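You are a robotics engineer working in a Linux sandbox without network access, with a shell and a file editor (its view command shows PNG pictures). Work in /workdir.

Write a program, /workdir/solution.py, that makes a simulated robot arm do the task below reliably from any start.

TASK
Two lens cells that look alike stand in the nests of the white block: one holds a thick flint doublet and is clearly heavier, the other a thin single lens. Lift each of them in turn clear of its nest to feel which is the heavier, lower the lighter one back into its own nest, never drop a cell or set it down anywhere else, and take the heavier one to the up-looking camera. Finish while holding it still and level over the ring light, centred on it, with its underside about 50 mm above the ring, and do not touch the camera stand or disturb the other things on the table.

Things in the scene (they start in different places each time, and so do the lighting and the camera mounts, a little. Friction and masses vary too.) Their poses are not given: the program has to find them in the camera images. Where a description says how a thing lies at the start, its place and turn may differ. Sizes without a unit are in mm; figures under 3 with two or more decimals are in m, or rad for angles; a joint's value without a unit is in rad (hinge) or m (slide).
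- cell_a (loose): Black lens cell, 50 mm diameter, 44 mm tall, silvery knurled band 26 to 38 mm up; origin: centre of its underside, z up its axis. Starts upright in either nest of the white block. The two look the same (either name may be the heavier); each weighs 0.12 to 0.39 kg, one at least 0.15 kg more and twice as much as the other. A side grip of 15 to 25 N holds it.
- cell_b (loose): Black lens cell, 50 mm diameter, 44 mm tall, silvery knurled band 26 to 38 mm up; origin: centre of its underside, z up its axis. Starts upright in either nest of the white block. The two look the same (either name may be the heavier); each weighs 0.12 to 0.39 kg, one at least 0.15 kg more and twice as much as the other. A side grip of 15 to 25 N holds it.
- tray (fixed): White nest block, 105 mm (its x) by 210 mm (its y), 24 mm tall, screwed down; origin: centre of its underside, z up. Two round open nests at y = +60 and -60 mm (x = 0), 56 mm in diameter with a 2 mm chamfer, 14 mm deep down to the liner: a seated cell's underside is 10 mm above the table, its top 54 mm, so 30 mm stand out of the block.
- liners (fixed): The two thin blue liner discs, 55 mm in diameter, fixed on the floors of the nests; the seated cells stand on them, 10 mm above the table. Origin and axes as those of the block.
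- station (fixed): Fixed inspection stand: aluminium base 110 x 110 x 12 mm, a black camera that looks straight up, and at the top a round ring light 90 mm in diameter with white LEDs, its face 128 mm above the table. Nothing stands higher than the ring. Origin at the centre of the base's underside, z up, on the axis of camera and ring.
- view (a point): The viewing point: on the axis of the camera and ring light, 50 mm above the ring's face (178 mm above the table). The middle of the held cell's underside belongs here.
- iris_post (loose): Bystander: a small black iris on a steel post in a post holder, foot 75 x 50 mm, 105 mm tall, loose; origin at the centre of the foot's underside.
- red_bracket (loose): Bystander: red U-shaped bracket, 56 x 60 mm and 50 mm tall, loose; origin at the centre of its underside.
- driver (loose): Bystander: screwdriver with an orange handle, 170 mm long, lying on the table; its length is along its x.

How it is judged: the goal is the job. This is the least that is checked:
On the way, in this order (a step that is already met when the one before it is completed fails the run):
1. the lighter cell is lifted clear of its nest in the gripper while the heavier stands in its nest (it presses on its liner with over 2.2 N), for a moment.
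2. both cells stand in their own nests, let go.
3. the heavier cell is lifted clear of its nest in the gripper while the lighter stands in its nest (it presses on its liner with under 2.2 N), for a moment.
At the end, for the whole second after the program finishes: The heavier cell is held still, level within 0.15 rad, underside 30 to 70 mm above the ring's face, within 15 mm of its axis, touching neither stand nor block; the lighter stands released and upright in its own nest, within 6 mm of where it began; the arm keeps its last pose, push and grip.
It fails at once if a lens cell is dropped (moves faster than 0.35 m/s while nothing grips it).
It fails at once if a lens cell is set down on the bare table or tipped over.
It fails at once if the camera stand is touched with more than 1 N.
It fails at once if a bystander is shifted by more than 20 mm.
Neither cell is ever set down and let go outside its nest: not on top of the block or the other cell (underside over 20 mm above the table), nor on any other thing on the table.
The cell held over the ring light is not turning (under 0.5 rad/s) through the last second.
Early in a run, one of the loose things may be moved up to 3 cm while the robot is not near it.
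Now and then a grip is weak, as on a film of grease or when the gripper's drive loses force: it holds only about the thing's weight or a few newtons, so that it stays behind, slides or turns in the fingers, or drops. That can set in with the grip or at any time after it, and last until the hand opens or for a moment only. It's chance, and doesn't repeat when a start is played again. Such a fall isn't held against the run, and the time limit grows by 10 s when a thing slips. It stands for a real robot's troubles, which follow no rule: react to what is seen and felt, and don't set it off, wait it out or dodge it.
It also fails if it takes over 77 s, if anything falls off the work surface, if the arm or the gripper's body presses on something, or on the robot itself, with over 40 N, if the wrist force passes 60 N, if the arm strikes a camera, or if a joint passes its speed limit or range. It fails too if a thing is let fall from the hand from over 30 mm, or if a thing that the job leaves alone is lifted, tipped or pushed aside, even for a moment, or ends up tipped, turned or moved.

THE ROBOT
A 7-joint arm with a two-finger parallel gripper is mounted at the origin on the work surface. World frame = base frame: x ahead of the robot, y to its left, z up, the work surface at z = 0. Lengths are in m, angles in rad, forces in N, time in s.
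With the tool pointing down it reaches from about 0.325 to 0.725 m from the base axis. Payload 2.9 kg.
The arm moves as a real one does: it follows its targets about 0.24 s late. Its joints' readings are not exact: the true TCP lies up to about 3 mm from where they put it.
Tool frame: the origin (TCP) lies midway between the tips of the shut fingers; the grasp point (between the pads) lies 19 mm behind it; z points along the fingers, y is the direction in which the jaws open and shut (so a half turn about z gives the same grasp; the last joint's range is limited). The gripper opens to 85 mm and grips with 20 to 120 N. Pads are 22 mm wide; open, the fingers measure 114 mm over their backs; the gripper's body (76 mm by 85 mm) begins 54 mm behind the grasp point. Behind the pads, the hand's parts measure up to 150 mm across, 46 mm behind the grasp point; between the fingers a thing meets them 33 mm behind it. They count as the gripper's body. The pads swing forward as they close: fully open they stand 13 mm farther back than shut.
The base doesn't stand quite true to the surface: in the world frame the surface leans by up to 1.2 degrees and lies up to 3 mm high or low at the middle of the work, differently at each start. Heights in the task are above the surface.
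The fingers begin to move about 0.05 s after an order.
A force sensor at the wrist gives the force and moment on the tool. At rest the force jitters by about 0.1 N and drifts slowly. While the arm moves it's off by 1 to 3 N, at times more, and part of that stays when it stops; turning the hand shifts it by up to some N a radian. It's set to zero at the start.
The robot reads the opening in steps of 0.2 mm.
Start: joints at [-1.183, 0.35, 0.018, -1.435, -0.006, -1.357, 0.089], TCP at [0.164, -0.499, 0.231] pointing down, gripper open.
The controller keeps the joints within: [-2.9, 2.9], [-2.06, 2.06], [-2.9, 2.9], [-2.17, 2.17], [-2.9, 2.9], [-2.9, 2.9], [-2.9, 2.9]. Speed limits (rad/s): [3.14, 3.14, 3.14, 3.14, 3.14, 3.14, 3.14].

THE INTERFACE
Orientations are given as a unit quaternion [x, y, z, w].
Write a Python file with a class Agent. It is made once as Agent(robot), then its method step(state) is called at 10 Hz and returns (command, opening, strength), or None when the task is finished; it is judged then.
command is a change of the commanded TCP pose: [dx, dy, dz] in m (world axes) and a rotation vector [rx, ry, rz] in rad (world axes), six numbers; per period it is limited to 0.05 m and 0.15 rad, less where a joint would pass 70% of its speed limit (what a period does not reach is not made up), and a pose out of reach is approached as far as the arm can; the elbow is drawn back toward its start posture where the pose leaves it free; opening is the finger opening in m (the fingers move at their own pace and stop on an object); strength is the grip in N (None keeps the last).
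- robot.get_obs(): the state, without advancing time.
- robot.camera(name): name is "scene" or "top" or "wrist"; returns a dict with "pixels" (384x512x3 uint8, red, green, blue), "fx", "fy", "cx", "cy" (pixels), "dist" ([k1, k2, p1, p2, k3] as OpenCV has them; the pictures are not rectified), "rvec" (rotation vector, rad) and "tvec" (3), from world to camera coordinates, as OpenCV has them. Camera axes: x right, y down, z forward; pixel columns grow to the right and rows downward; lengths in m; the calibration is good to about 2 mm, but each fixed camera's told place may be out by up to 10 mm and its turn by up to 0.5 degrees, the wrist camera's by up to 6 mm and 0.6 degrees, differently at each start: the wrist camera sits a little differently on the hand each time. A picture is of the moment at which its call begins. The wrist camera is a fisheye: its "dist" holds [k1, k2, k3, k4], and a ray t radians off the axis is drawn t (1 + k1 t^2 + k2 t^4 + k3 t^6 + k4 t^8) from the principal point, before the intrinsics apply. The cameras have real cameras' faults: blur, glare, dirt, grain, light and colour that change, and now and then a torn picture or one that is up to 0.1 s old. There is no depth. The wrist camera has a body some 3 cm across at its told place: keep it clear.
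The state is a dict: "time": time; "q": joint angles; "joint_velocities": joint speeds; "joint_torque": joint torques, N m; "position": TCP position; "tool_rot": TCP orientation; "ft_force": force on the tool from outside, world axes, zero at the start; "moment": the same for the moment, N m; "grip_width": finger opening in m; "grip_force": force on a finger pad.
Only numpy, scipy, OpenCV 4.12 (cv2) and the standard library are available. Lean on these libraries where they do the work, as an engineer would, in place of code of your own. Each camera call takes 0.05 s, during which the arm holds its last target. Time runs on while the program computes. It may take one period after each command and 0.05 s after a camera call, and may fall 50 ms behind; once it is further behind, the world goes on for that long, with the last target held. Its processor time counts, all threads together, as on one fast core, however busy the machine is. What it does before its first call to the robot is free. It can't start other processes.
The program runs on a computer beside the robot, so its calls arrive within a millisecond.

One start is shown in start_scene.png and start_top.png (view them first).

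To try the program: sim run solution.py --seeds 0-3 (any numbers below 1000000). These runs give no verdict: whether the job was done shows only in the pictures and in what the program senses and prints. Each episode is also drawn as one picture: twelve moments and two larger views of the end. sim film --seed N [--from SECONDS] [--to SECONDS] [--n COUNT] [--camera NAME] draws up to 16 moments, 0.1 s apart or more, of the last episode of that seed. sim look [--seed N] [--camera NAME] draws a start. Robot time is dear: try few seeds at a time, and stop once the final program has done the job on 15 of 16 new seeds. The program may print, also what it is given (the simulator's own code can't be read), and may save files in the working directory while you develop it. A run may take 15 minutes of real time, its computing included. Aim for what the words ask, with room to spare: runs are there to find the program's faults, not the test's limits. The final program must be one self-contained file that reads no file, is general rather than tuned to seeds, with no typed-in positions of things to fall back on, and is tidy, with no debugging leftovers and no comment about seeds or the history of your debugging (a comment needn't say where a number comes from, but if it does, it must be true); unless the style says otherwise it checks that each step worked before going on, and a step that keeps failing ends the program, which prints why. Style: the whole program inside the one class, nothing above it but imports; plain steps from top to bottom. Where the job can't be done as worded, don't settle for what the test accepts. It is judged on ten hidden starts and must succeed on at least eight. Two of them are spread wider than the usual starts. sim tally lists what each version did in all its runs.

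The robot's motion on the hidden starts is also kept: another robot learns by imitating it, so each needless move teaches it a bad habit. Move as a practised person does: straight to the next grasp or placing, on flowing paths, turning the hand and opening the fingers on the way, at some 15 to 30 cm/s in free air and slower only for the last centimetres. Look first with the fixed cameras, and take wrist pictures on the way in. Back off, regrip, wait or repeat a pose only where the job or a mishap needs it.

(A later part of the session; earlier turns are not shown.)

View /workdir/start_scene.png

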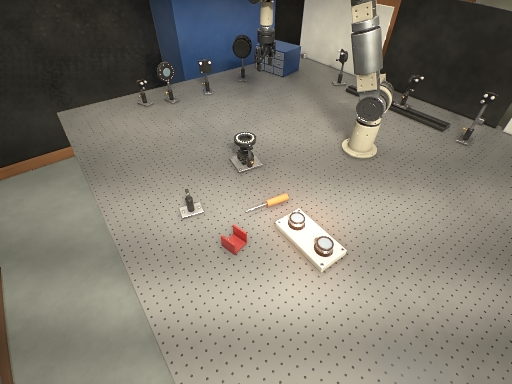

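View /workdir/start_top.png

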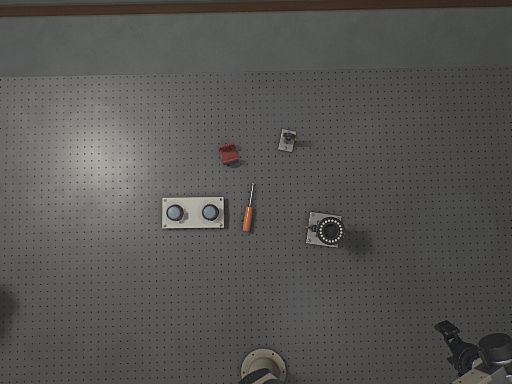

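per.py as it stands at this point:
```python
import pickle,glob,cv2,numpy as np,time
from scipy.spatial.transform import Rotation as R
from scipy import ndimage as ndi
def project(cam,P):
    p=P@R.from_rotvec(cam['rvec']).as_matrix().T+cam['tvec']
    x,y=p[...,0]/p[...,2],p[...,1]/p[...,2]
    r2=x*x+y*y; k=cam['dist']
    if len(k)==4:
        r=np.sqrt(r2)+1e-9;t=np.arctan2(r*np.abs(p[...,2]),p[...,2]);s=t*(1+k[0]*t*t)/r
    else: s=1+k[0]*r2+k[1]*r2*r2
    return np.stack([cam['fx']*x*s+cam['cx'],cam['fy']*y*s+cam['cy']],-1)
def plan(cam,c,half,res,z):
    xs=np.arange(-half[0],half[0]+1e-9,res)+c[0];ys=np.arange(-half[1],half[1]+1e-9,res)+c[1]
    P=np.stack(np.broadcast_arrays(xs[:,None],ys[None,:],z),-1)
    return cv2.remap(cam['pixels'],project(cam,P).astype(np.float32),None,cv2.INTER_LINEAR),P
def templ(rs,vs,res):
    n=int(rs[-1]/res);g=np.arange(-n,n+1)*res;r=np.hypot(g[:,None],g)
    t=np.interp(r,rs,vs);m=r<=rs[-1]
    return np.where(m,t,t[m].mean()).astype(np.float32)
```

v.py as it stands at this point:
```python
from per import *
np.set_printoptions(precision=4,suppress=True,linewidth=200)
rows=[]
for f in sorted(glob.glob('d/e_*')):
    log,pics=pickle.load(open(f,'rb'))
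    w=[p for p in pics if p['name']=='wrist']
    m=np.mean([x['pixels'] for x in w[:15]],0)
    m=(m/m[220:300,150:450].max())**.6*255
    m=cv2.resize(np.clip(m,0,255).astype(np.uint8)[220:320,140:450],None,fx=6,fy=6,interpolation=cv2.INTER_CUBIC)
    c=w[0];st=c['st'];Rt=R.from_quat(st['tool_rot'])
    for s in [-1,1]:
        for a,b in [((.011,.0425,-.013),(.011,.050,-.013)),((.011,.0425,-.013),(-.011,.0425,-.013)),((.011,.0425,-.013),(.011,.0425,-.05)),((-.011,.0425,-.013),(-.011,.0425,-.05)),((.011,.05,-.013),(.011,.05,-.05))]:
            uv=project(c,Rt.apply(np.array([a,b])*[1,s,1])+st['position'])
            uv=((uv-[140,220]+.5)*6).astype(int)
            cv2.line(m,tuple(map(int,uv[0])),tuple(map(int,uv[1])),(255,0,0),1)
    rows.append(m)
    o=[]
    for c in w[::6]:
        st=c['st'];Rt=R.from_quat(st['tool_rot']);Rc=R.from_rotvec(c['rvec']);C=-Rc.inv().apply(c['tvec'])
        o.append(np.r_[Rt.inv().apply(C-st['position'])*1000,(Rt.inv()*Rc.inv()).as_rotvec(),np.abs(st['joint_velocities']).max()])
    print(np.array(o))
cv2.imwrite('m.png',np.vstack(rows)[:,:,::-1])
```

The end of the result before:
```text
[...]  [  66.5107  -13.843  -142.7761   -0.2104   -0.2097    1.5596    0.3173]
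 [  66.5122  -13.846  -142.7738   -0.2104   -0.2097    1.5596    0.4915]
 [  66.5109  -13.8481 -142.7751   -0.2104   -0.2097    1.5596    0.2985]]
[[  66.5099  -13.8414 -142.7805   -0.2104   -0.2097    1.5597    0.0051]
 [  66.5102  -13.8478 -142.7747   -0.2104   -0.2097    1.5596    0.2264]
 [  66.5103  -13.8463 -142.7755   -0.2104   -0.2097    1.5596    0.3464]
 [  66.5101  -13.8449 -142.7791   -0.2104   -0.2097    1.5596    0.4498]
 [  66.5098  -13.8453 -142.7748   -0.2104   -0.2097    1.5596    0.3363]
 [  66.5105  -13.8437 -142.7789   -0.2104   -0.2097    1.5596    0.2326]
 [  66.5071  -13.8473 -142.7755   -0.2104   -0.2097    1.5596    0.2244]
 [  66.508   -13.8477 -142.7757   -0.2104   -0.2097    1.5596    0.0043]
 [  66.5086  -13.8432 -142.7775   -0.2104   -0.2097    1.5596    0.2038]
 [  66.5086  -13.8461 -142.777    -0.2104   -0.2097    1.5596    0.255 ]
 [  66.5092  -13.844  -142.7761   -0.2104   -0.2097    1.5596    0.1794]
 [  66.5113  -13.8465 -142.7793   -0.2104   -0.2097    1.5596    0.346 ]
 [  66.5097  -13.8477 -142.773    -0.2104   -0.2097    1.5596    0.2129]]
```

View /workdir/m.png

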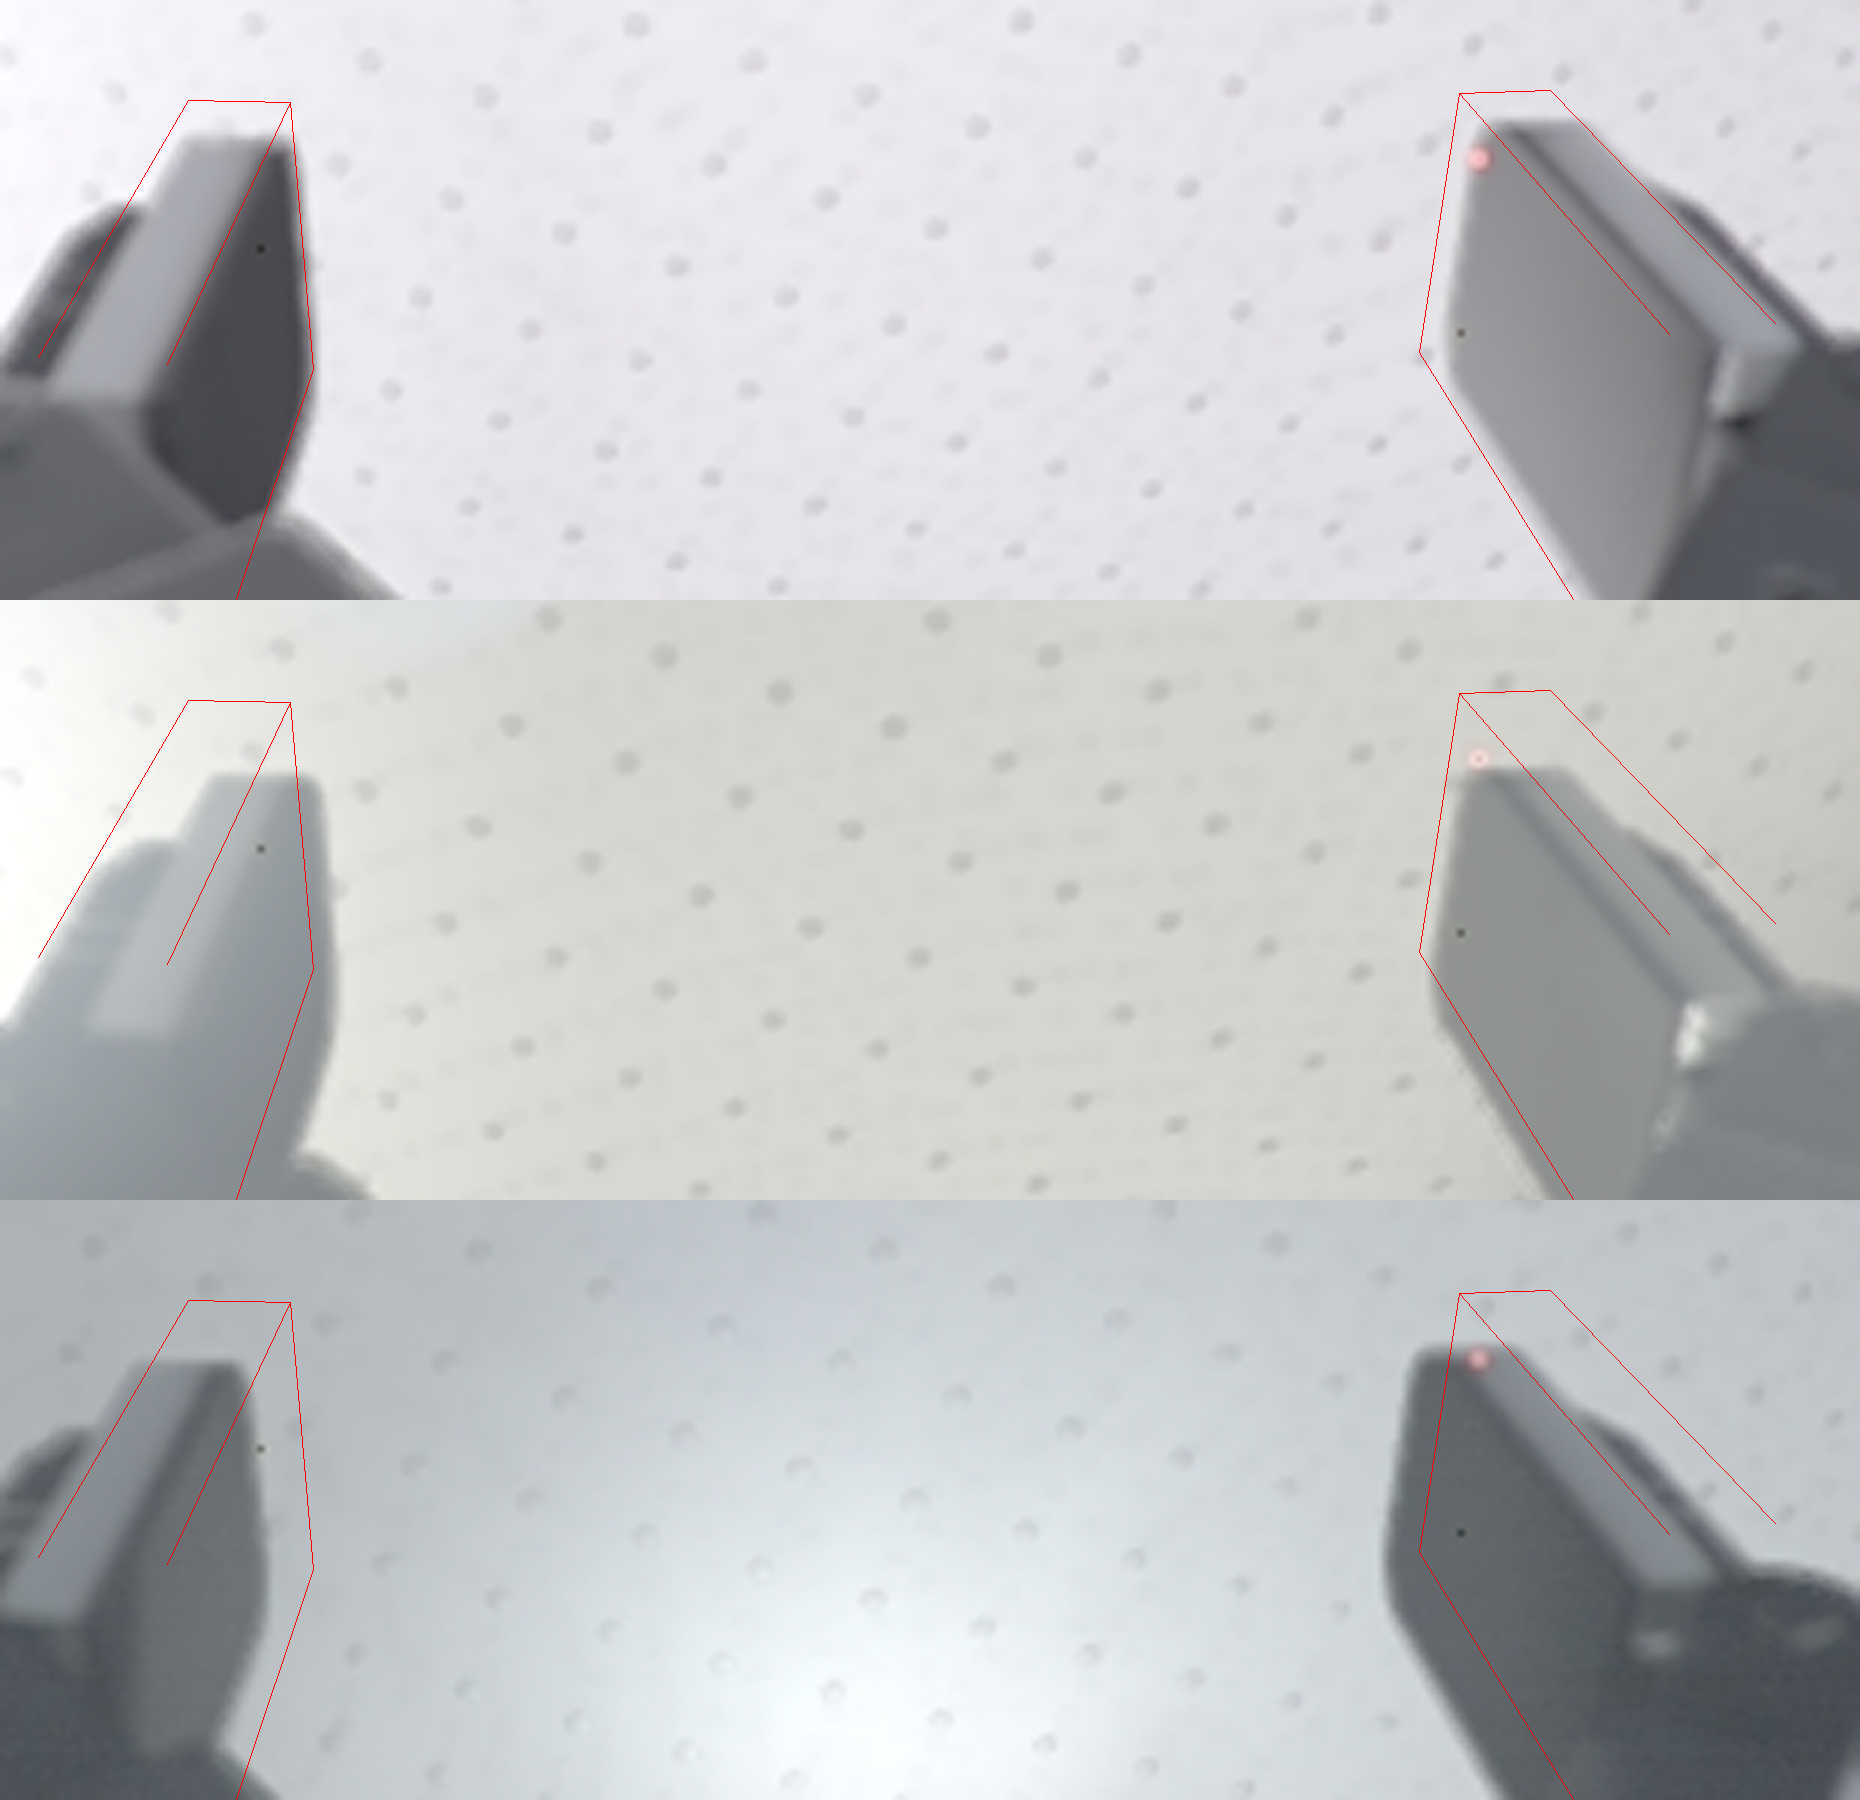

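```bash
cd /workdir; cat >> per.py <<'E'
from scipy.optimize import minimize
def samp(g,uv): return ndi.map_coordinates(g,[uv[...,1],uv[...,0]],order=1,mode='nearest')
def gray(c,s=.8): return cv2.GaussianBlur(c['pixels'].astype(np.float32).mean(2),(0,0),s)
def pads():
    e=.0005;o=[];i=[]
    for s in(-1,1):
        for a,b,n,k in [((.011,.044,-.013),(.011,.049,-.013),(1,0,0),8),((.008,.0425,-.013),(-.008,.0425,-.013),(0,-1,0),10),((-.011,.0425,-.017),(-.011,.0425,-.03),(0,-1,0),5),((.011,.05,-.015),(.011,.05,-.021),(0,1,0),5)]:
            p=np.linspace(a,b,k)
            o.append((p+e*np.array(n))*[1,s,1]);i.append((p-e*np.array(n))*[1,s,1])
    return np.array([np.vstack(o),np.vstack(i)])
def nm(f,x0,st=.001):
    return minimize(f,x0,method='Nelder-Mead',options=dict(initial_simplex=x0+np.vstack([0*x0,np.eye(len(x0))*st]),xatol=5e-5,fatol=1e9))
def fingers(c,g):
    st=c['st'];Rt=R.from_quat(st['tool_rot']).as_matrix();M=pads()
    def sc(d):
        v=samp(g,project(c,(M+d[...,None,None,:])@Rt.T+st['position']));return (v[...,0,:]-v[...,1,:]).mean(-1)
    G=np.mgrid[-10:11,-10:11,0:1].reshape(3,-1).T*.001
    r=nm(lambda d:-sc(d),G[np.argmax(sc(G))]);return r.x,-r.fun
E
cat > v.py <<'E'
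from per import *
np.set_printoptions(precision=2,suppress=True,linewidth=200)
A=np.linspace(0,2*np.pi,60,endpoint=False);U=np.c_[np.cos(A),np.sin(A),0*A]
for f in sorted(glob.glob('d/g*')):
    d=pickle.load(open(f,'rb'));c=dict(d['wrist'],st=d['st']);x,s=fingers(c,gray(c));print(x*1000,s)
for f in sorted(glob.glob('d/e_*')):
    log,pics=pickle.load(open(f,'rb'))
    w=[p for p in pics if p['name']=='wrist']
    ds=[]
    for c in w[:52:6]:
        t=time.time();x,s=fingers(c,gray(c));ds.append(x);print('fing',x*1000,s,time.time()-t)
    d=np.median(ds,0)
    for c in w:
        c['tvec']=c['tvec']+R.from_rotvec(c['rvec']).apply(R.from_quat(c['st']['tool_rot']).apply(d))
    for name,P0,idx in [('cell',np.r_[w[41]['st']['position'][:2],.054],range(22,54)),('cell2',np.r_[w[52]['st']['position'][:2],.054],range(22,54))]:
      rays=[]
      for i in idx:
        c=w[i];g=gray(c)
        def sc(p,r):
            v=samp(g,project(c,p[...,None,None,:]+np.array([(r-.0007)*U,(r+.0007)*U])));return (v[...,0,:]-v[...,1,:]).mean(-1)
        G=np.mgrid[-25:26,-25:26,0:1].reshape(3,-1).T*.001+P0
        p=G[np.argmax(sc(G,.02))]
        r=nm(lambda x:-sc(np.r_[x[:2],.054],x[2]),np.r_[p[:2],.02])
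        C=-R.from_rotvec(c['rvec']).inv().apply(c['tvec'])
        print(name,i,r.x*1000,round(-r.fun,1),C*1000)
        rays.append((C,np.r_[r.x[:2],.054],r.x[2]))
      Ms=[];bs=[]
      for C,p,r in rays:
        u=(p-C)/np.linalg.norm(p-C);M=np.eye(3)-np.outer(u,u);Ms.append(M);bs.append(M@C)
      wt=np.ones(len(Ms))
      for k in range(10):
        X=np.linalg.solve(sum(a*b for a,b in zip(wt,Ms)),sum(a*b for a,b in zip(wt,bs)))
        e=np.array([np.linalg.norm(M@X-b) for M,b in zip(Ms,bs)]);wt=1/(1+(e/.0007)**2)
      print('TRI',X*1000,np.median([r*(C[2]-X[2])/(C[2]-.054) for C,p,r in rays])*1000,e*1000)
E
python3 v.py
```

```text
[-0.84  0.57 -3.85] 30.39985466003418
[-5.71  1.49 -0.49] 27.58709716796875
[-3.56 -3.45 -1.92] 22.938232421875
[-6.75  1.49  0.78] 35.2890739440918
fing [-0.78  0.79 -3.9 ] 30.143293380737305 0.016809701919555664
fing [-1.16  0.86 -3.17] 29.27451515197754 0.014586687088012695
fing [-1.12  0.83 -3.26] 30.92209815979004 0.012679338455200195
fing [-1.13  1.02 -3.12] 27.112382888793945 0.012701272964477539
fing [-1.2   0.96 -3.02] 18.192121505737305 0.012805938720703125
fing [-1.29  0.84 -2.86] 20.4028377532959 0.012480974197387695
fing [-1.55  0.68 -2.42] 20.58589744567871 0.01575756072998047
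fing [-1.28  0.73 -2.95] 38.47167205810547 0.013992786407470703
fing [-1.68  0.77 -3.02] 19.868677139282227 0.012440919876098633
cell 22 [570.62 172.42  20.17] 21.2 [515.   -37.18 351.97]
cell 23 [570.59 172.86  20.17] 21.2 [532.93  -4.26 350.85]
cell 24 [570.55 173.64  20.13] 21.2 [549.63  25.97 349.69]
cell 25 [570.8  174.07  20.06] 19.8 [565.25  56.58 348.69]
cell 26 [570.56 174.29  20.13] 20.0 [579.6   84.48 347.62]
cell 27 [570.5  174.65  20.21] 21.8 [592.13 109.23 346.69]
cell 28 [570.74 175.16  20.32] 22.7 [603.18 131.3  345.88]
cell 29 [570.94 175.69  20.29] 24.1 [612.94 150.75 344.86]
cell 30 [570.95 176.01  20.27] 24.6 [620.29 166.54 343.91]
cell 31 [571.01 176.29  20.19] 27.9 [625.24 177.81 343.35]
cell 32 [571.07 176.34  20.16] 29.3 [628.34 182.82 342.97]
cell 33 [571.06 176.36  20.13] 30.8 [629.54 184.26 341.23]
cell 34 [571.15 176.38  20.21] 28.5 [631.03 185.01 337.54]
cell 35 [571.2  176.28  20.13] 30.5 [631.46 185.67 328.02]
cell 36 [571.35 176.11  20.07] 29.8 [630.91 185.87 313.57]
cell 37 [571.52 176.1   20.08] 31.6 [630.63 185.94 297.47]
cell 38 [571.62 175.97  20.03] 31.7 [630.5  185.97 280.72]
cell 39 [571.72 175.81  20.  ] 31.7 [630.41 185.97 264.49]
cell 40 [571.95 175.7   19.89] 34.8 [630.33 185.96 250.09]
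cell 41 [572.24 175.48  19.78] 37.2 [629.92 185.85 227.54]
cell 42 [572.31 175.41  19.77] 37.3 [630.01 185.86 227.65]
cell 43 [572.32 175.41  19.77] 37.0 [629.97 185.83 227.59]
cell 44 [572.33 175.39  19.73] 37.0 [629.95 185.58 227.61]
cell 45 [572.34 175.36  19.77] 35.0 [630.31 184.18 227.7 ]
cell 46 [572.41 174.84  19.58] 25.9 [632.42 173.28 226.93]
cell 47 [572.55 174.32  19.6 ] 26.7 [635.65 157.04 226.24]
cell 48 [572.77 173.87  19.65] 24.4 [638.78 140.48 225.99]
cell 49 [572.81 173.39  19.64] 26.9 [641.69 123.57 226.05]
cell 50 [572.95 173.24  19.72] 28.1 [644.08 106.92 226.08]
cell 51 [572.96 172.86  19.73] 29.4 [646.23  91.1  226.38]
cell 52 [572.92 172.69  19.67] 38.7 [651.15  71.42 227.89]
cell 53 [572.96 172.83  19.67] 39.9 [651.37  71.94 227.84]
TRI [570.54 175.61  49.19] 20.447742395167182 [0.96 0.65 0.51 0.49 0.19 0.41 0.43 0.57 0.69 0.79 0.76 0.77 0.75 0.64 0.43 0.35 0.23 0.16 0.16 0.43 0.51 0.52 0.53 0.52 0.75 0.83 0.85 0.83 0.58 0.5  0.2  0.23]
cell2 22 [590.3   56.57  19.87] 16.4 [515.   -37.18 351.97]
cell2 23 [590.    56.41  20.22] 17.2 [532.93  -4.26 350.85]
cell2 24 [590.21  57.18  20.24] 18.4 [549.63  25.97 349.69]
cell2 25 [590.33  58.17  20.2 ] 17.9 [565.25  56.58 348.69]
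cell2 26 [590.24  58.41  20.1 ] 18.5 [579.6   84.48 347.62]
cell2 27 [590.39  58.96  20.13] 19.8 [592.13 109.23 346.69]
cell2 28 [590.43  59.61  20.07] 20.8 [603.18 131.3  345.88]
cell2 29 [590.7   60.28  20.07] 21.9 [612.94 150.75 344.86]
cell2 30 [590.71  60.56  19.96] 22.8 [620.29 166.54 343.91]
cell2 31 [590.68  60.72  19.74] 26.0 [625.24 177.81 343.35]
cell2 32 [590.79  60.79  19.73] 28.1 [628.34 182.82 342.97]
cell2 33 [590.81  60.83  19.7 ] 30.2 [629.54 184.26 341.23]
cell2 34 [590.98  60.86  19.78] 27.6 [631.03 185.01 337.54]
cell2 35 [590.98  60.93  19.74] 29.3 [631.46 185.67 328.02]
cell2 36 [590.98  60.91  19.71] 29.5 [630.91 185.87 313.57]
cell2 37 [591.18  61.    19.69] 29.5 [630.63 185.94 297.47]
cell2 38 [591.23  61.05  19.59] 29.5 [630.5  185.97 280.72]
cell2 39 [591.37  61.18  19.63] 31.3 [630.41 185.97 264.49]
cell2 40 [591.49  61.24  19.52] 32.4 [630.33 185.96 250.09]
cell2 41 [591.72  61.53  19.27] 37.2 [629.92 185.85 227.54]
cell2 42 [591.8   61.48  19.28] 37.6 [630.01 185.86 227.65]
cell2 43 [591.8   61.46  19.27] 37.6 [629.97 185.83 227.59]
cell2 44 [591.78  61.48  19.27] 37.0 [629.95 185.58 227.61]
cell2 45 [591.86  61.36  19.33] 35.6 [630.31 184.18 227.7 ]
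cell2 46 [591.88  61.17  19.38] 26.2 [632.42 173.28 226.93]
cell2 47 [592.36  60.41  19.15] 23.3 [635.65 157.04 226.24]
cell2 48 [592.26  59.84  19.42] 24.8 [638.78 140.48 225.99]
cell2 49 [592.53  59.18  19.34] 23.5 [641.69 123.57 226.05]
cell2 50 [592.79  58.45  19.42] 24.6 [644.08 106.92 226.08]
cell2 51 [592.87  57.9   19.41] 25.4 [646.23  91.1  226.38]
cell2 52 [593.07  57.36  19.6 ] 36.5 [651.15  71.42 227.89]
cell2 53 [593.09  57.44  19.65] 36.9 [651.37  71.94 227.84]
TRI [590.55  57.94  48.71] 20.106437493547514 [1.07 0.64 0.43 0.34 0.12 0.22 0.51 0.71 0.76 0.79 0.74 0.74 0.65 0.65 0.56 0.4  0.3  0.2  0.12 0.17 0.23 0.24 0.22 0.31 0.2  0.67 0.62 0.87 1.18 1.26 1.24 1.2 ]
fing [-5.74  1.42 -0.45] 27.651275634765625 0.01251673698425293
fing [-6.11  1.52  0.39] 26.957294464111328 0.009869575500488281
fing [-6.12  1.58  0.41] 22.782331466674805 0.010237932205200195
fing [-6.09  1.58  0.38] 19.312053680419922 0.01001119613647461
fing [-6.09  1.55  0.31] 20.116342544555664 0.010213136672973633
fing [-6.01  1.52  0.14] 20.838836669921875 0.010236740112304688
fing [-6.02  1.46  0.22] 20.137714385986328 0.009753942489624023
fing [-6.39  1.49 -0.11] 33.262046813964844 0.01032257080078125
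fing [-6.31  1.39 -0.42] 24.610626220703125 0.010451316833496094
cell 22 [ 448.   -298.21   19.82] 15.1 [ 424.89 -392.68  353.27]
cell 23 [ 448.34 -297.61   19.76] 15.1 [ 439.3  -382.18  352.32]
cell 24 [ 448.69 -297.24   19.79] 15.5 [ 452.9  -372.09  351.66]
cell 25 [ 449.24 -296.7    19.69] 15.4 [ 465.36 -362.44  350.82]
cell 26 [ 449.32 -296.42   19.82] 21.2 [ 476.71 -353.5   349.96]
cell 27 [ 449.79 -295.77   19.8 ] 15.6 [ 486.89 -345.44  349.16]
cell 28 [ 450.04 -295.45   19.88] 23.2 [ 495.79 -338.38  348.45]
cell 29 [ 450.2  -295.17   19.83] 23.7 [ 503.28 -332.44  347.86]
cell 30 [ 450.33 -294.97   19.74] 17.1 [ 509.14 -327.33  347.24]
cell 31 [ 450.51 -294.7    19.77] 17.5 [ 513.94 -322.97  346.81]
cell 32 [ 450.52 -294.66   19.74] 17.5 [ 515.83 -321.6   346.58]
cell 33 [ 450.59 -294.65   19.72] 17.9 [ 516.02 -321.35  345.04]
cell 34 [ 450.68 -294.63   19.78] 26.1 [ 517.77 -322.39  342.27]
cell 35 [ 450.72 -294.67   19.75] 17.3 [ 517.4  -321.73  330.98]
cell 36 [ 450.77 -294.67   19.71] 18.7 [ 517.12 -321.39  316.85]
cell 37 [ 450.92 -294.93   19.5 ] 18.7 [ 517.01 -321.23  300.93]
cell 38 [ 451.08 -294.65   19.6 ] 19.7 [ 516.95 -321.15  284.25]
cell 39 [ 451.2  -294.81   19.54] 20.0 [ 516.91 -321.11  268.07]
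cell 40 [ 451.42 -294.83   19.48] 20.7 [ 516.85 -321.08  253.69]
cell 41 [ 451.67 -294.99   19.26] 22.5 [ 515.39 -320.26  229.81]
cell 42 [ 451.68 -294.92   19.42] 30.3 [ 516.63 -320.97  231.38]
cell 43 [ 451.7  -295.03   19.41] 30.2 [ 516.6  -320.96  231.35]
cell 44 [ 451.71 -295.06   19.36] 29.9 [ 516.46 -321.06  231.33]
cell 45 [ 451.56 -295.28   19.3 ] 21.3 [ 513.44 -325.48  231.3 ]
cell 46 [ 451.32 -295.94   19.28] 20.0 [ 507.52 -334.    231.09]
cell 47 [ 451.   -296.76   19.22] 19.6 [ 499.53 -344.99  230.49]
cell 48 [ 450.68 -297.43   19.29] 20.5 [ 490.2  -357.35  229.54]
cell 49 [ 450.37 -298.29   19.3 ] 17.4 [ 482.   -371.28  230.59]
cell 50 [ 450.83 -298.8    18.86] 19.1 [ 473.75 -384.7   231.2 ]
cell 51 [ 449.93 -299.4    19.27] 23.0 [ 465.86 -396.26  231.32]
cell 52 [ 449.45 -300.32   19.31] 28.4 [ 453.9  -413.9   231.28]
cell 53 [ 449.46 -300.29   19.29] 29.1 [ 454.12 -414.36  231.2 ]
TRI [ 448.46 -293.91   44.39] 20.402813516650152 [1.24 0.95 0.89 0.69 0.64 0.26 0.16 0.04 0.06 0.14 0.16 0.15 0.21 0.19 0.24 0.1  0.38 0.34 0.38 0.38 0.48 0.38 0.35 0.35 0.18 0.25 0.22 0.4  1.12 0.63 0.77 0.77]
cell2 22 [ 383.11 -393.9    19.54] 13.1 [ 424.89 -392.68  353.27]
cell2 23 [ 383.58 -393.49   19.42] 12.5 [ 439.3  -382.18  352.32]
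cell2 24 [ 383.95 -392.91   19.32] 12.3 [ 452.9  -372.09  351.66]
cell2 25 [ 384.26 -392.25   19.45] 12.7 [ 465.36 -362.44  350.82]
cell2 26 [ 384.6  -391.9    19.46] 18.8 [ 476.71 -353.5   349.96]
cell2 27 [ 384.96 -391.58   19.29] 13.4 [ 486.89 -345.44  349.16]
cell2 28 [ 385.07 -391.11   19.5 ] 21.1 [ 495.79 -338.38  348.45]
cell2 29 [ 385.3  -390.87   19.43] 21.1 [ 503.28 -332.44  347.86]
cell2 30 [ 385.51 -390.65   19.35] 14.8 [ 509.14 -327.33  347.24]
cell2 31 [ 385.64 -390.49   19.3 ] 15.0 [ 513.94 -322.97  346.81]
cell2 32 [ 385.55 -390.62   19.37] 16.5 [ 515.83 -321.6   346.58]
cell2 33 [ 385.48 -390.51   19.34] 16.5 [ 516.02 -321.35  345.04]
cell2 34 [ 385.66 -390.42   19.32] 23.5 [ 517.77 -322.39  342.27]
cell2 35 [ 385.95 -390.44   19.23] 16.3 [ 517.4  -321.73  330.98]
cell2 36 [ 386.18 -390.14   19.25] 16.3 [ 517.12 -321.39  316.85]
cell2 37 [ 386.34 -390.02   19.24] 17.4 [ 517.01 -321.23  300.93]
cell2 38 [ 386.71 -389.85   19.08] 17.7 [ 516.95 -321.15  284.25]
cell2 39 [ 387.1  -389.68   18.99] 17.8 [ 516.91 -321.11  268.07]
cell2 40 [ 387.49 -389.51   18.96] 19.8 [ 516.85 -321.08  253.69]
cell2 41 [ 388.19 -389.02   18.61] 20.7 [ 515.39 -320.26  229.81]
cell2 42 [ 388.   -388.99   18.88] 30.2 [ 516.63 -320.97  231.38]
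cell2 43 [ 388.01 -388.99   18.89] 30.2 [ 516.6  -320.96  231.35]
cell2 44 [ 388.   -389.09   18.82] 29.5 [ 516.46 -321.06  231.33]
cell2 45 [ 387.98 -389.27   18.82] 20.8 [ 513.44 -325.48  231.3 ]
cell2 46 [ 387.74 -389.83   18.87] 19.5 [ 507.52 -334.    231.09]
cell2 47 [ 372.9  -385.4    20.59] 12.6 [ 499.53 -344.99  230.49]
cell2 48 [ 387.23 -391.41   18.98] 19.6 [ 490.2  -357.35  229.54]
cell2 49 [ 386.82 -392.25   19.03] 19.4 [ 482.   -371.28  230.59]
cell2 50 [ 386.53 -393.08   19.05] 18.5 [ 473.75 -384.7   231.2 ]
cell2 51 [ 386.3  -393.69   19.01] 17.2 [ 465.86 -396.26  231.32]
cell2 52 [ 385.84 -394.58   19.2 ] 30.0 [ 453.9  -413.9   231.28]
cell2 53 [ 385.94 -394.61   19.2 ] 30.7 [ 454.12 -414.36  231.2 ]
TRI [ 381.25 -393.01   44.03] 20.005312925214202 [ 1.04  0.98  0.72  0.37  0.31  0.29  0.13  0.16  0.21  0.22  0.14  0.27  0.28  0.11  0.26  0.28  0.25  0.23  0.21  0.25  0.47  0.46  0.42  0.33  0.22 14.36  0.36  0.46  0.64  0.75  0.84  0.92]
fing [-3.54 -3.37 -1.91] 22.98579978942871 0.014862298965454102
fing [-3.78 -3.34 -1.21] 22.778079986572266 0.01102447509765625
fing [-3.77 -3.36 -1.19] 23.09024429321289 0.010960102081298828
fing [-3.9  -3.34 -0.93] 22.92503547668457 0.01028299331665039
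fing [-4.08 -3.49 -1.21] 24.64988899230957 0.010600805282592773
fing [-3.87 -3.36 -1.48] 21.744691848754883 0.01026463508605957
fing [-3.87 -3.39 -1.55] 22.499853134155273 0.010707855224609375
fing [-4.1  -3.45 -1.4 ] 29.152156829833984 0.01061105728149414
fing [-1.75 -3.31 -0.88] 19.92305564880371 0.009831905364990234
cell 22 [538.36 214.59  19.71] 10.6 [490.44  20.41 351.4 ]
cell 23 [538.64 215.19  19.52] 11.4 [506.31  58.47 350.38]
cell 24 [538.16 215.14  19.75] 11.3 [520.39  94.28 349.16]
cell 25 [538.37 215.49  19.81] 12.3 [533.2  127.77 348.02]
cell 26 [538.12 215.2   19.99] 13.0 [544.69 158.38 346.95]
cell 27 [538.09 215.42  20.04] 14.0 [554.81 185.95 346.  ]
cell 28 [538.42 216.59  20.05] 15.0 [563.52 210.04 345.18]
cell 29 [538.34 216.63  20.17] 16.3 [571.44 230.3  344.34]
cell 30 [538.45 216.68  20.18] 19.0 [578.24 246.62 343.34]
cell 31 [538.29 216.59  20.19] 21.9 [582.89 258.01 342.5 ]
cell 32 [538.24 216.63  20.19] 24.0 [585.91 263.25 341.91]
cell 33 [538.22 216.58  20.21] 25.6 [587.11 264.88 340.06]
cell 34 [538.3  216.62  20.2 ] 23.4 [588.4  265.74 336.09]
cell 35 [538.32 216.58  20.12] 24.5 [589.   266.63 327.01]
cell 36 [538.45 216.6   20.16] 25.4 [588.38 266.77 312.52]
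cell 37 [538.5  216.52  20.15] 26.6 [588.07 266.82 296.39]
cell 38 [538.67 216.49  20.18] 26.9 [587.92 266.83 279.63]
cell 39 [538.79 216.43  20.11] 27.6 [587.85 266.81 263.41]
cell 40 [538.91 216.35  20.09] 28.5 [587.74 266.81 249.  ]
cell 41 [539.16 216.33  20.03] 31.7 [587.37 266.66 226.48]
cell 42 [539.24 216.27  20.02] 32.1 [587.4  266.65 226.5 ]
cell 43 [539.25 216.31  20.03] 32.0 [587.34 266.65 226.43]
cell 44 [539.27 216.29  19.99] 30.5 [586.64 268.22 226.31]
cell 45 [539.26 216.3   20.03] 29.5 [584.9  272.38 226.01]
cell 46 [539.25 216.38  19.98] 27.3 [581.6  279.95 225.33]
cell 47 [539.16 216.43  20.01] 23.2 [577.91 292.22 225.95]
cell 48 [539.2  216.69  19.98] 18.2 [571.91 308.73 226.33]
cell 49 [539.42 217.62  19.45] 13.6 [564.36 327.84 226.55]
cell 50 [538.77 217.42  19.78] 18.7 [556.49 346.77 226.61]
cell 51 [538.55 217.58  19.85] 24.7 [552.81 357.89 226.7 ]
cell 52 [538.31 218.1   19.58] 27.3 [545.81 377.71 226.89]
cell 53 [538.23 218.09  19.57] 30.6 [545.55 377.71 226.73]
TRI [538.36 216.01  52.03] 20.243313978441048 [0.34 0.51 0.1  0.07 0.51 0.55 0.63 0.58 0.5  0.48 0.54 0.53 0.49 0.46 0.36 0.28 0.12 0.06 0.17 0.36 0.46 0.43 0.49 0.52 0.54 0.56 0.58 0.8  0.21 0.04 0.25 0.29]
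cell2 22 [464.35 308.7   21.35] 5.6 [490.44  20.41 351.4 ]
cell2 23 [497.06 327.66  20.1 ] 9.1 [506.31  58.47 350.38]
cell2 24 [496.91 327.59  20.1 ] 12.7 [520.39  94.28 349.16]
cell2 25 [496.78 327.63  20.21] 13.6 [533.2  127.77 348.02]
cell2 26 [496.75 327.8   20.2 ] 14.7 [544.69 158.38 346.95]
cell2 27 [496.68 327.99  20.2 ] 15.5 [554.81 185.95 346.  ]
cell2 28 [496.76 328.18  20.  ] 16.4 [563.52 210.04 345.18]
cell2 29 [496.69 328.33  20.13] 17.3 [571.44 230.3  344.34]
cell2 30 [496.72 328.35  20.22] 18.4 [578.24 246.62 343.34]
cell2 31 [496.74 328.23  20.21] 20.4 [582.89 258.01 342.5 ]
cell2 32 [496.59 328.23  20.2 ] 21.4 [585.91 263.25 341.91]
cell2 33 [496.75 328.24  20.15] 21.7 [587.11 264.88 340.06]
cell2 34 [496.71 328.31  20.22] 21.4 [588.4  265.74 336.09]
cell2 35 [496.81 328.2   20.2 ] 21.1 [589.   266.63 327.01]
cell2 36 [496.91 328.08  20.13] 20.3 [588.38 266.77 312.52]
cell2 37 [497.04 327.99  20.17] 20.4 [588.07 266.82 296.39]
cell2 38 [497.2  327.86  20.12] 20.6 [587.92 266.83 279.63]
cell2 39 [497.24 327.77  20.12] 20.1 [587.85 266.81 263.41]
cell2 40 [497.35 327.8   20.14] 21.3 [587.74 266.81 249.  ]
cell2 41 [497.5  327.69  20.08] 25.0 [587.37 266.66 226.48]
cell2 42 [497.66 327.63  20.07] 25.2 [587.4  266.65 226.5 ]
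cell2 43 [497.67 327.6   20.07] 25.1 [587.34 266.65 226.43]
cell2 44 [497.69 327.63  20.07] 24.0 [586.64 268.22 226.31]
cell2 45 [497.69 327.61  20.08] 22.3 [584.9  272.38 226.01]
cell2 46 [497.78 327.52  20.05] 20.4 [581.6  279.95 225.33]
cell2 47 [497.87 327.32  20.02] 17.7 [577.91 292.22 225.95]
cell2 48 [497.98 327.11  20.18] 18.0 [571.91 308.73 226.33]
cell2 49 [497.87 327.36  20.26] 20.1 [564.36 327.84 226.55]
cell2 50 [497.69 327.87  20.2 ] 21.2 [556.49 346.77 226.61]
cell2 51 [497.52 327.99  20.2 ] 21.3 [552.81 357.89 226.7 ]
cell2 52 [497.22 328.57  20.13] 30.7 [545.81 377.71 226.89]
cell2 53 [497.3  328.6   20.14] 30.5 [545.55 377.71 226.73]
TRI [496.83 328.18  53.08] 20.237081823152828 [35.89  0.31  0.11  0.17  0.25  0.39  0.43  0.55  0.52  0.42  0.55  0.42  0.5   0.38  0.25  0.13  0.07  0.14  0.11  0.22  0.35  0.37  0.38  0.41  0.56  0.83  1.17  1.04  0.67  0.52  0.17  0.24]
```

```bash
cd /workdir; cat > v.py <<'E'
from per import *
np.set_printoptions(precision=2,suppress=True,linewidth=200)
A=np.linspace(0,2*np.pi,120,endpoint=False);U=np.c_[np.cos(A),np.sin(A),0*A]
out=[]
for f in sorted(glob.glob('d/e_*')):
    log,pics=pickle.load(open(f,'rb'))
    w=[p for p in pics if p['name']=='wrist']
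    d=np.median([fingers(c,gray(c))[0] for c in w[1:30:4]],0)
    for c in w:
        c['tvec']=c['tvec']+R.from_rotvec(c['rvec']).apply(R.from_quat(c['st']['tool_rot']).apply(d));c['g']=gray(c)
    def sc(V,M): 
        return np.mean([np.subtract(*samp(c['g'],project(c,M))).mean() for c in V])
    V=w[28:54:2];L=[]
    for i in (41,52):
        P0=np.r_[w[i]['st']['position'][:2],.05]
        G=np.mgrid[-25:26:2,-25:26:2,0:1].reshape(3,-1).T*.001+P0
        M=np.array([.0195*U,.0209*U])
        p=G[np.argmax([sc([w[i]],M+g) for g in G])]
        r=nm(lambda x:-sc(V,M+x),p).x;L.append(r)
        r1=nm(lambda x:-sc([w[i]],M+x),r).x
        print('lens',r*1000,r1*1000)
    print('spacing',np.linalg.norm(L[0]-L[1]))
    def blk(x):
        o=[]
        for e in(-.0007,.0007):
            a,b=.0525+e,.105+e;t=np.linspace(-.9,.9,30)
            o.append(np.vstack([np.c_[t*0+s*a,t*b,0*t] for s in(-1,1)]+[np.c_[t*a,t*0+s*b,0*t] for s in(-1,1)]))
        return np.array(o)@R.from_euler('z',x[3]*10).as_matrix().T+x[:3]
    dd=L[0]-L[1];x0=np.r_[(L[0]+L[1])/2-[0,0,.029],(np.arctan2(dd[1],dd[0])+np.pi/2)/10]
    print('block',nm(lambda x:-sc(V,blk(x)),x0).x*1000)
    P0=np.r_[w[-1]['st']['position'][:2],.128]
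    G=np.mgrid[-25:26:2,-25:26:2,0:1].reshape(3,-1).T*.001+P0
    ring=lambda r:np.array([np.vstack([(r-.0015)*U,(r+.0015)*U]),np.vstack([(r-.004)*U,(r+.004)*U])])
    p=G[np.argmax([sc([w[-1]],ring(.033)+g) for g in G])]
    x=nm(lambda x:-sc(w[-11:],ring(x[3])+x[:3]),np.r_[p,.033]).x;print('ring',x*1000)
    rs=np.arange(0,52,1)*.001
    print([int(samp(w[-1]['g'],project(w[-1],r*U+x[:3])).mean()) for r in rs])
    print('top',project(pics[0],x[:3]))
    out.append(np.hstack([plan(w[-1],x[:2],(.06,.06),.0003,x[2])[0],plan(w[41],L[0][:2],(.06,.06),.0003,L[0][2])[0],plan(pics[0],x[:2],(.06,.06),.0003,x[2])[0],plan(pics[1],x[:2],(.06,.06),.0003,x[2])[0],plan(pics[1],L[0][:2],(.06,.06),.0003,L[0][2])[0]]))
cv2.imwrite('m.png',np.vstack(out)[:,:,::-1])
E
python3 v.py
```

View /workdir/m.png

```text
lens [570.44 175.53  49.06] [570.99 175.38  50.52]
lens [590.15  57.17  47.07] [591.3   57.05  48.9 ]
spacing 0.12000839021305208
block [581.19 117.4   20.74 331.08]
ring [ 463.43 -241.55  118.73   32.84]
[86, 85, 84, 83, 82, 80, 78, 75, 71, 67, 64, 62, 59, 56, 53, 51, 48, 44, 40, 38, 39, 45, 56, 68, 76, 78, 77, 76, 76, 85, 109, 132, 142, 145, 141, 132, 113, 86, 72, 70, 70, 69, 67, 63, 65, 79, 97, 106, 110, 112, 113, 114]
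top [341.82 231.12]
lens [ 448.67 -293.99   45.38] [ 448.76 -293.81   46.09]
lens [ 381.   -393.03   43.69] [ 382.5  -393.55   45.35]
spacing 0.11996804918527751
block [ 415.19 -342.75   17.49  254.6 ]
ring [508.58 242.62 132.4   32.32]
[85, 85, 85, 84, 83, 82, 81, 80, 79, 78, 78, 77, 76, 74, 72, 69, 65, 62, 61, 60, 61, 67, 79, 85, 86, 86, 86, 86, 93, 114, 137, 148, 152, 151, 144, 130, 107, 90, 85, 85, 85, 84, 81, 84, 100, 118, 122, 119, 118, 120, 120, 121]
top [182.1  222.22]
lens [538.43 215.96  52.08] [538.72 215.88  52.52]
lens [496.85 328.16  52.8 ] [497.15 328.44  53.72]
spacing 0.1196534499538173
block [516.7  272.32  25.18  35.45]
ring [ 616.48 -127.46  126.25   33.03]
[58, 58, 57, 56, 55, 54, 52, 50, 48, 46, 45, 43, 42, 40, 39, 37, 36, 34, 32, 31, 31, 35, 44, 56, 59, 58, 58, 57, 57, 63, 84, 107, 117, 120, 117, 108, 89, 68, 59, 58, 58, 58, 56, 53, 56, 68, 86, 92, 92, 93, 94, 95]
top [305.56 185.18]
```

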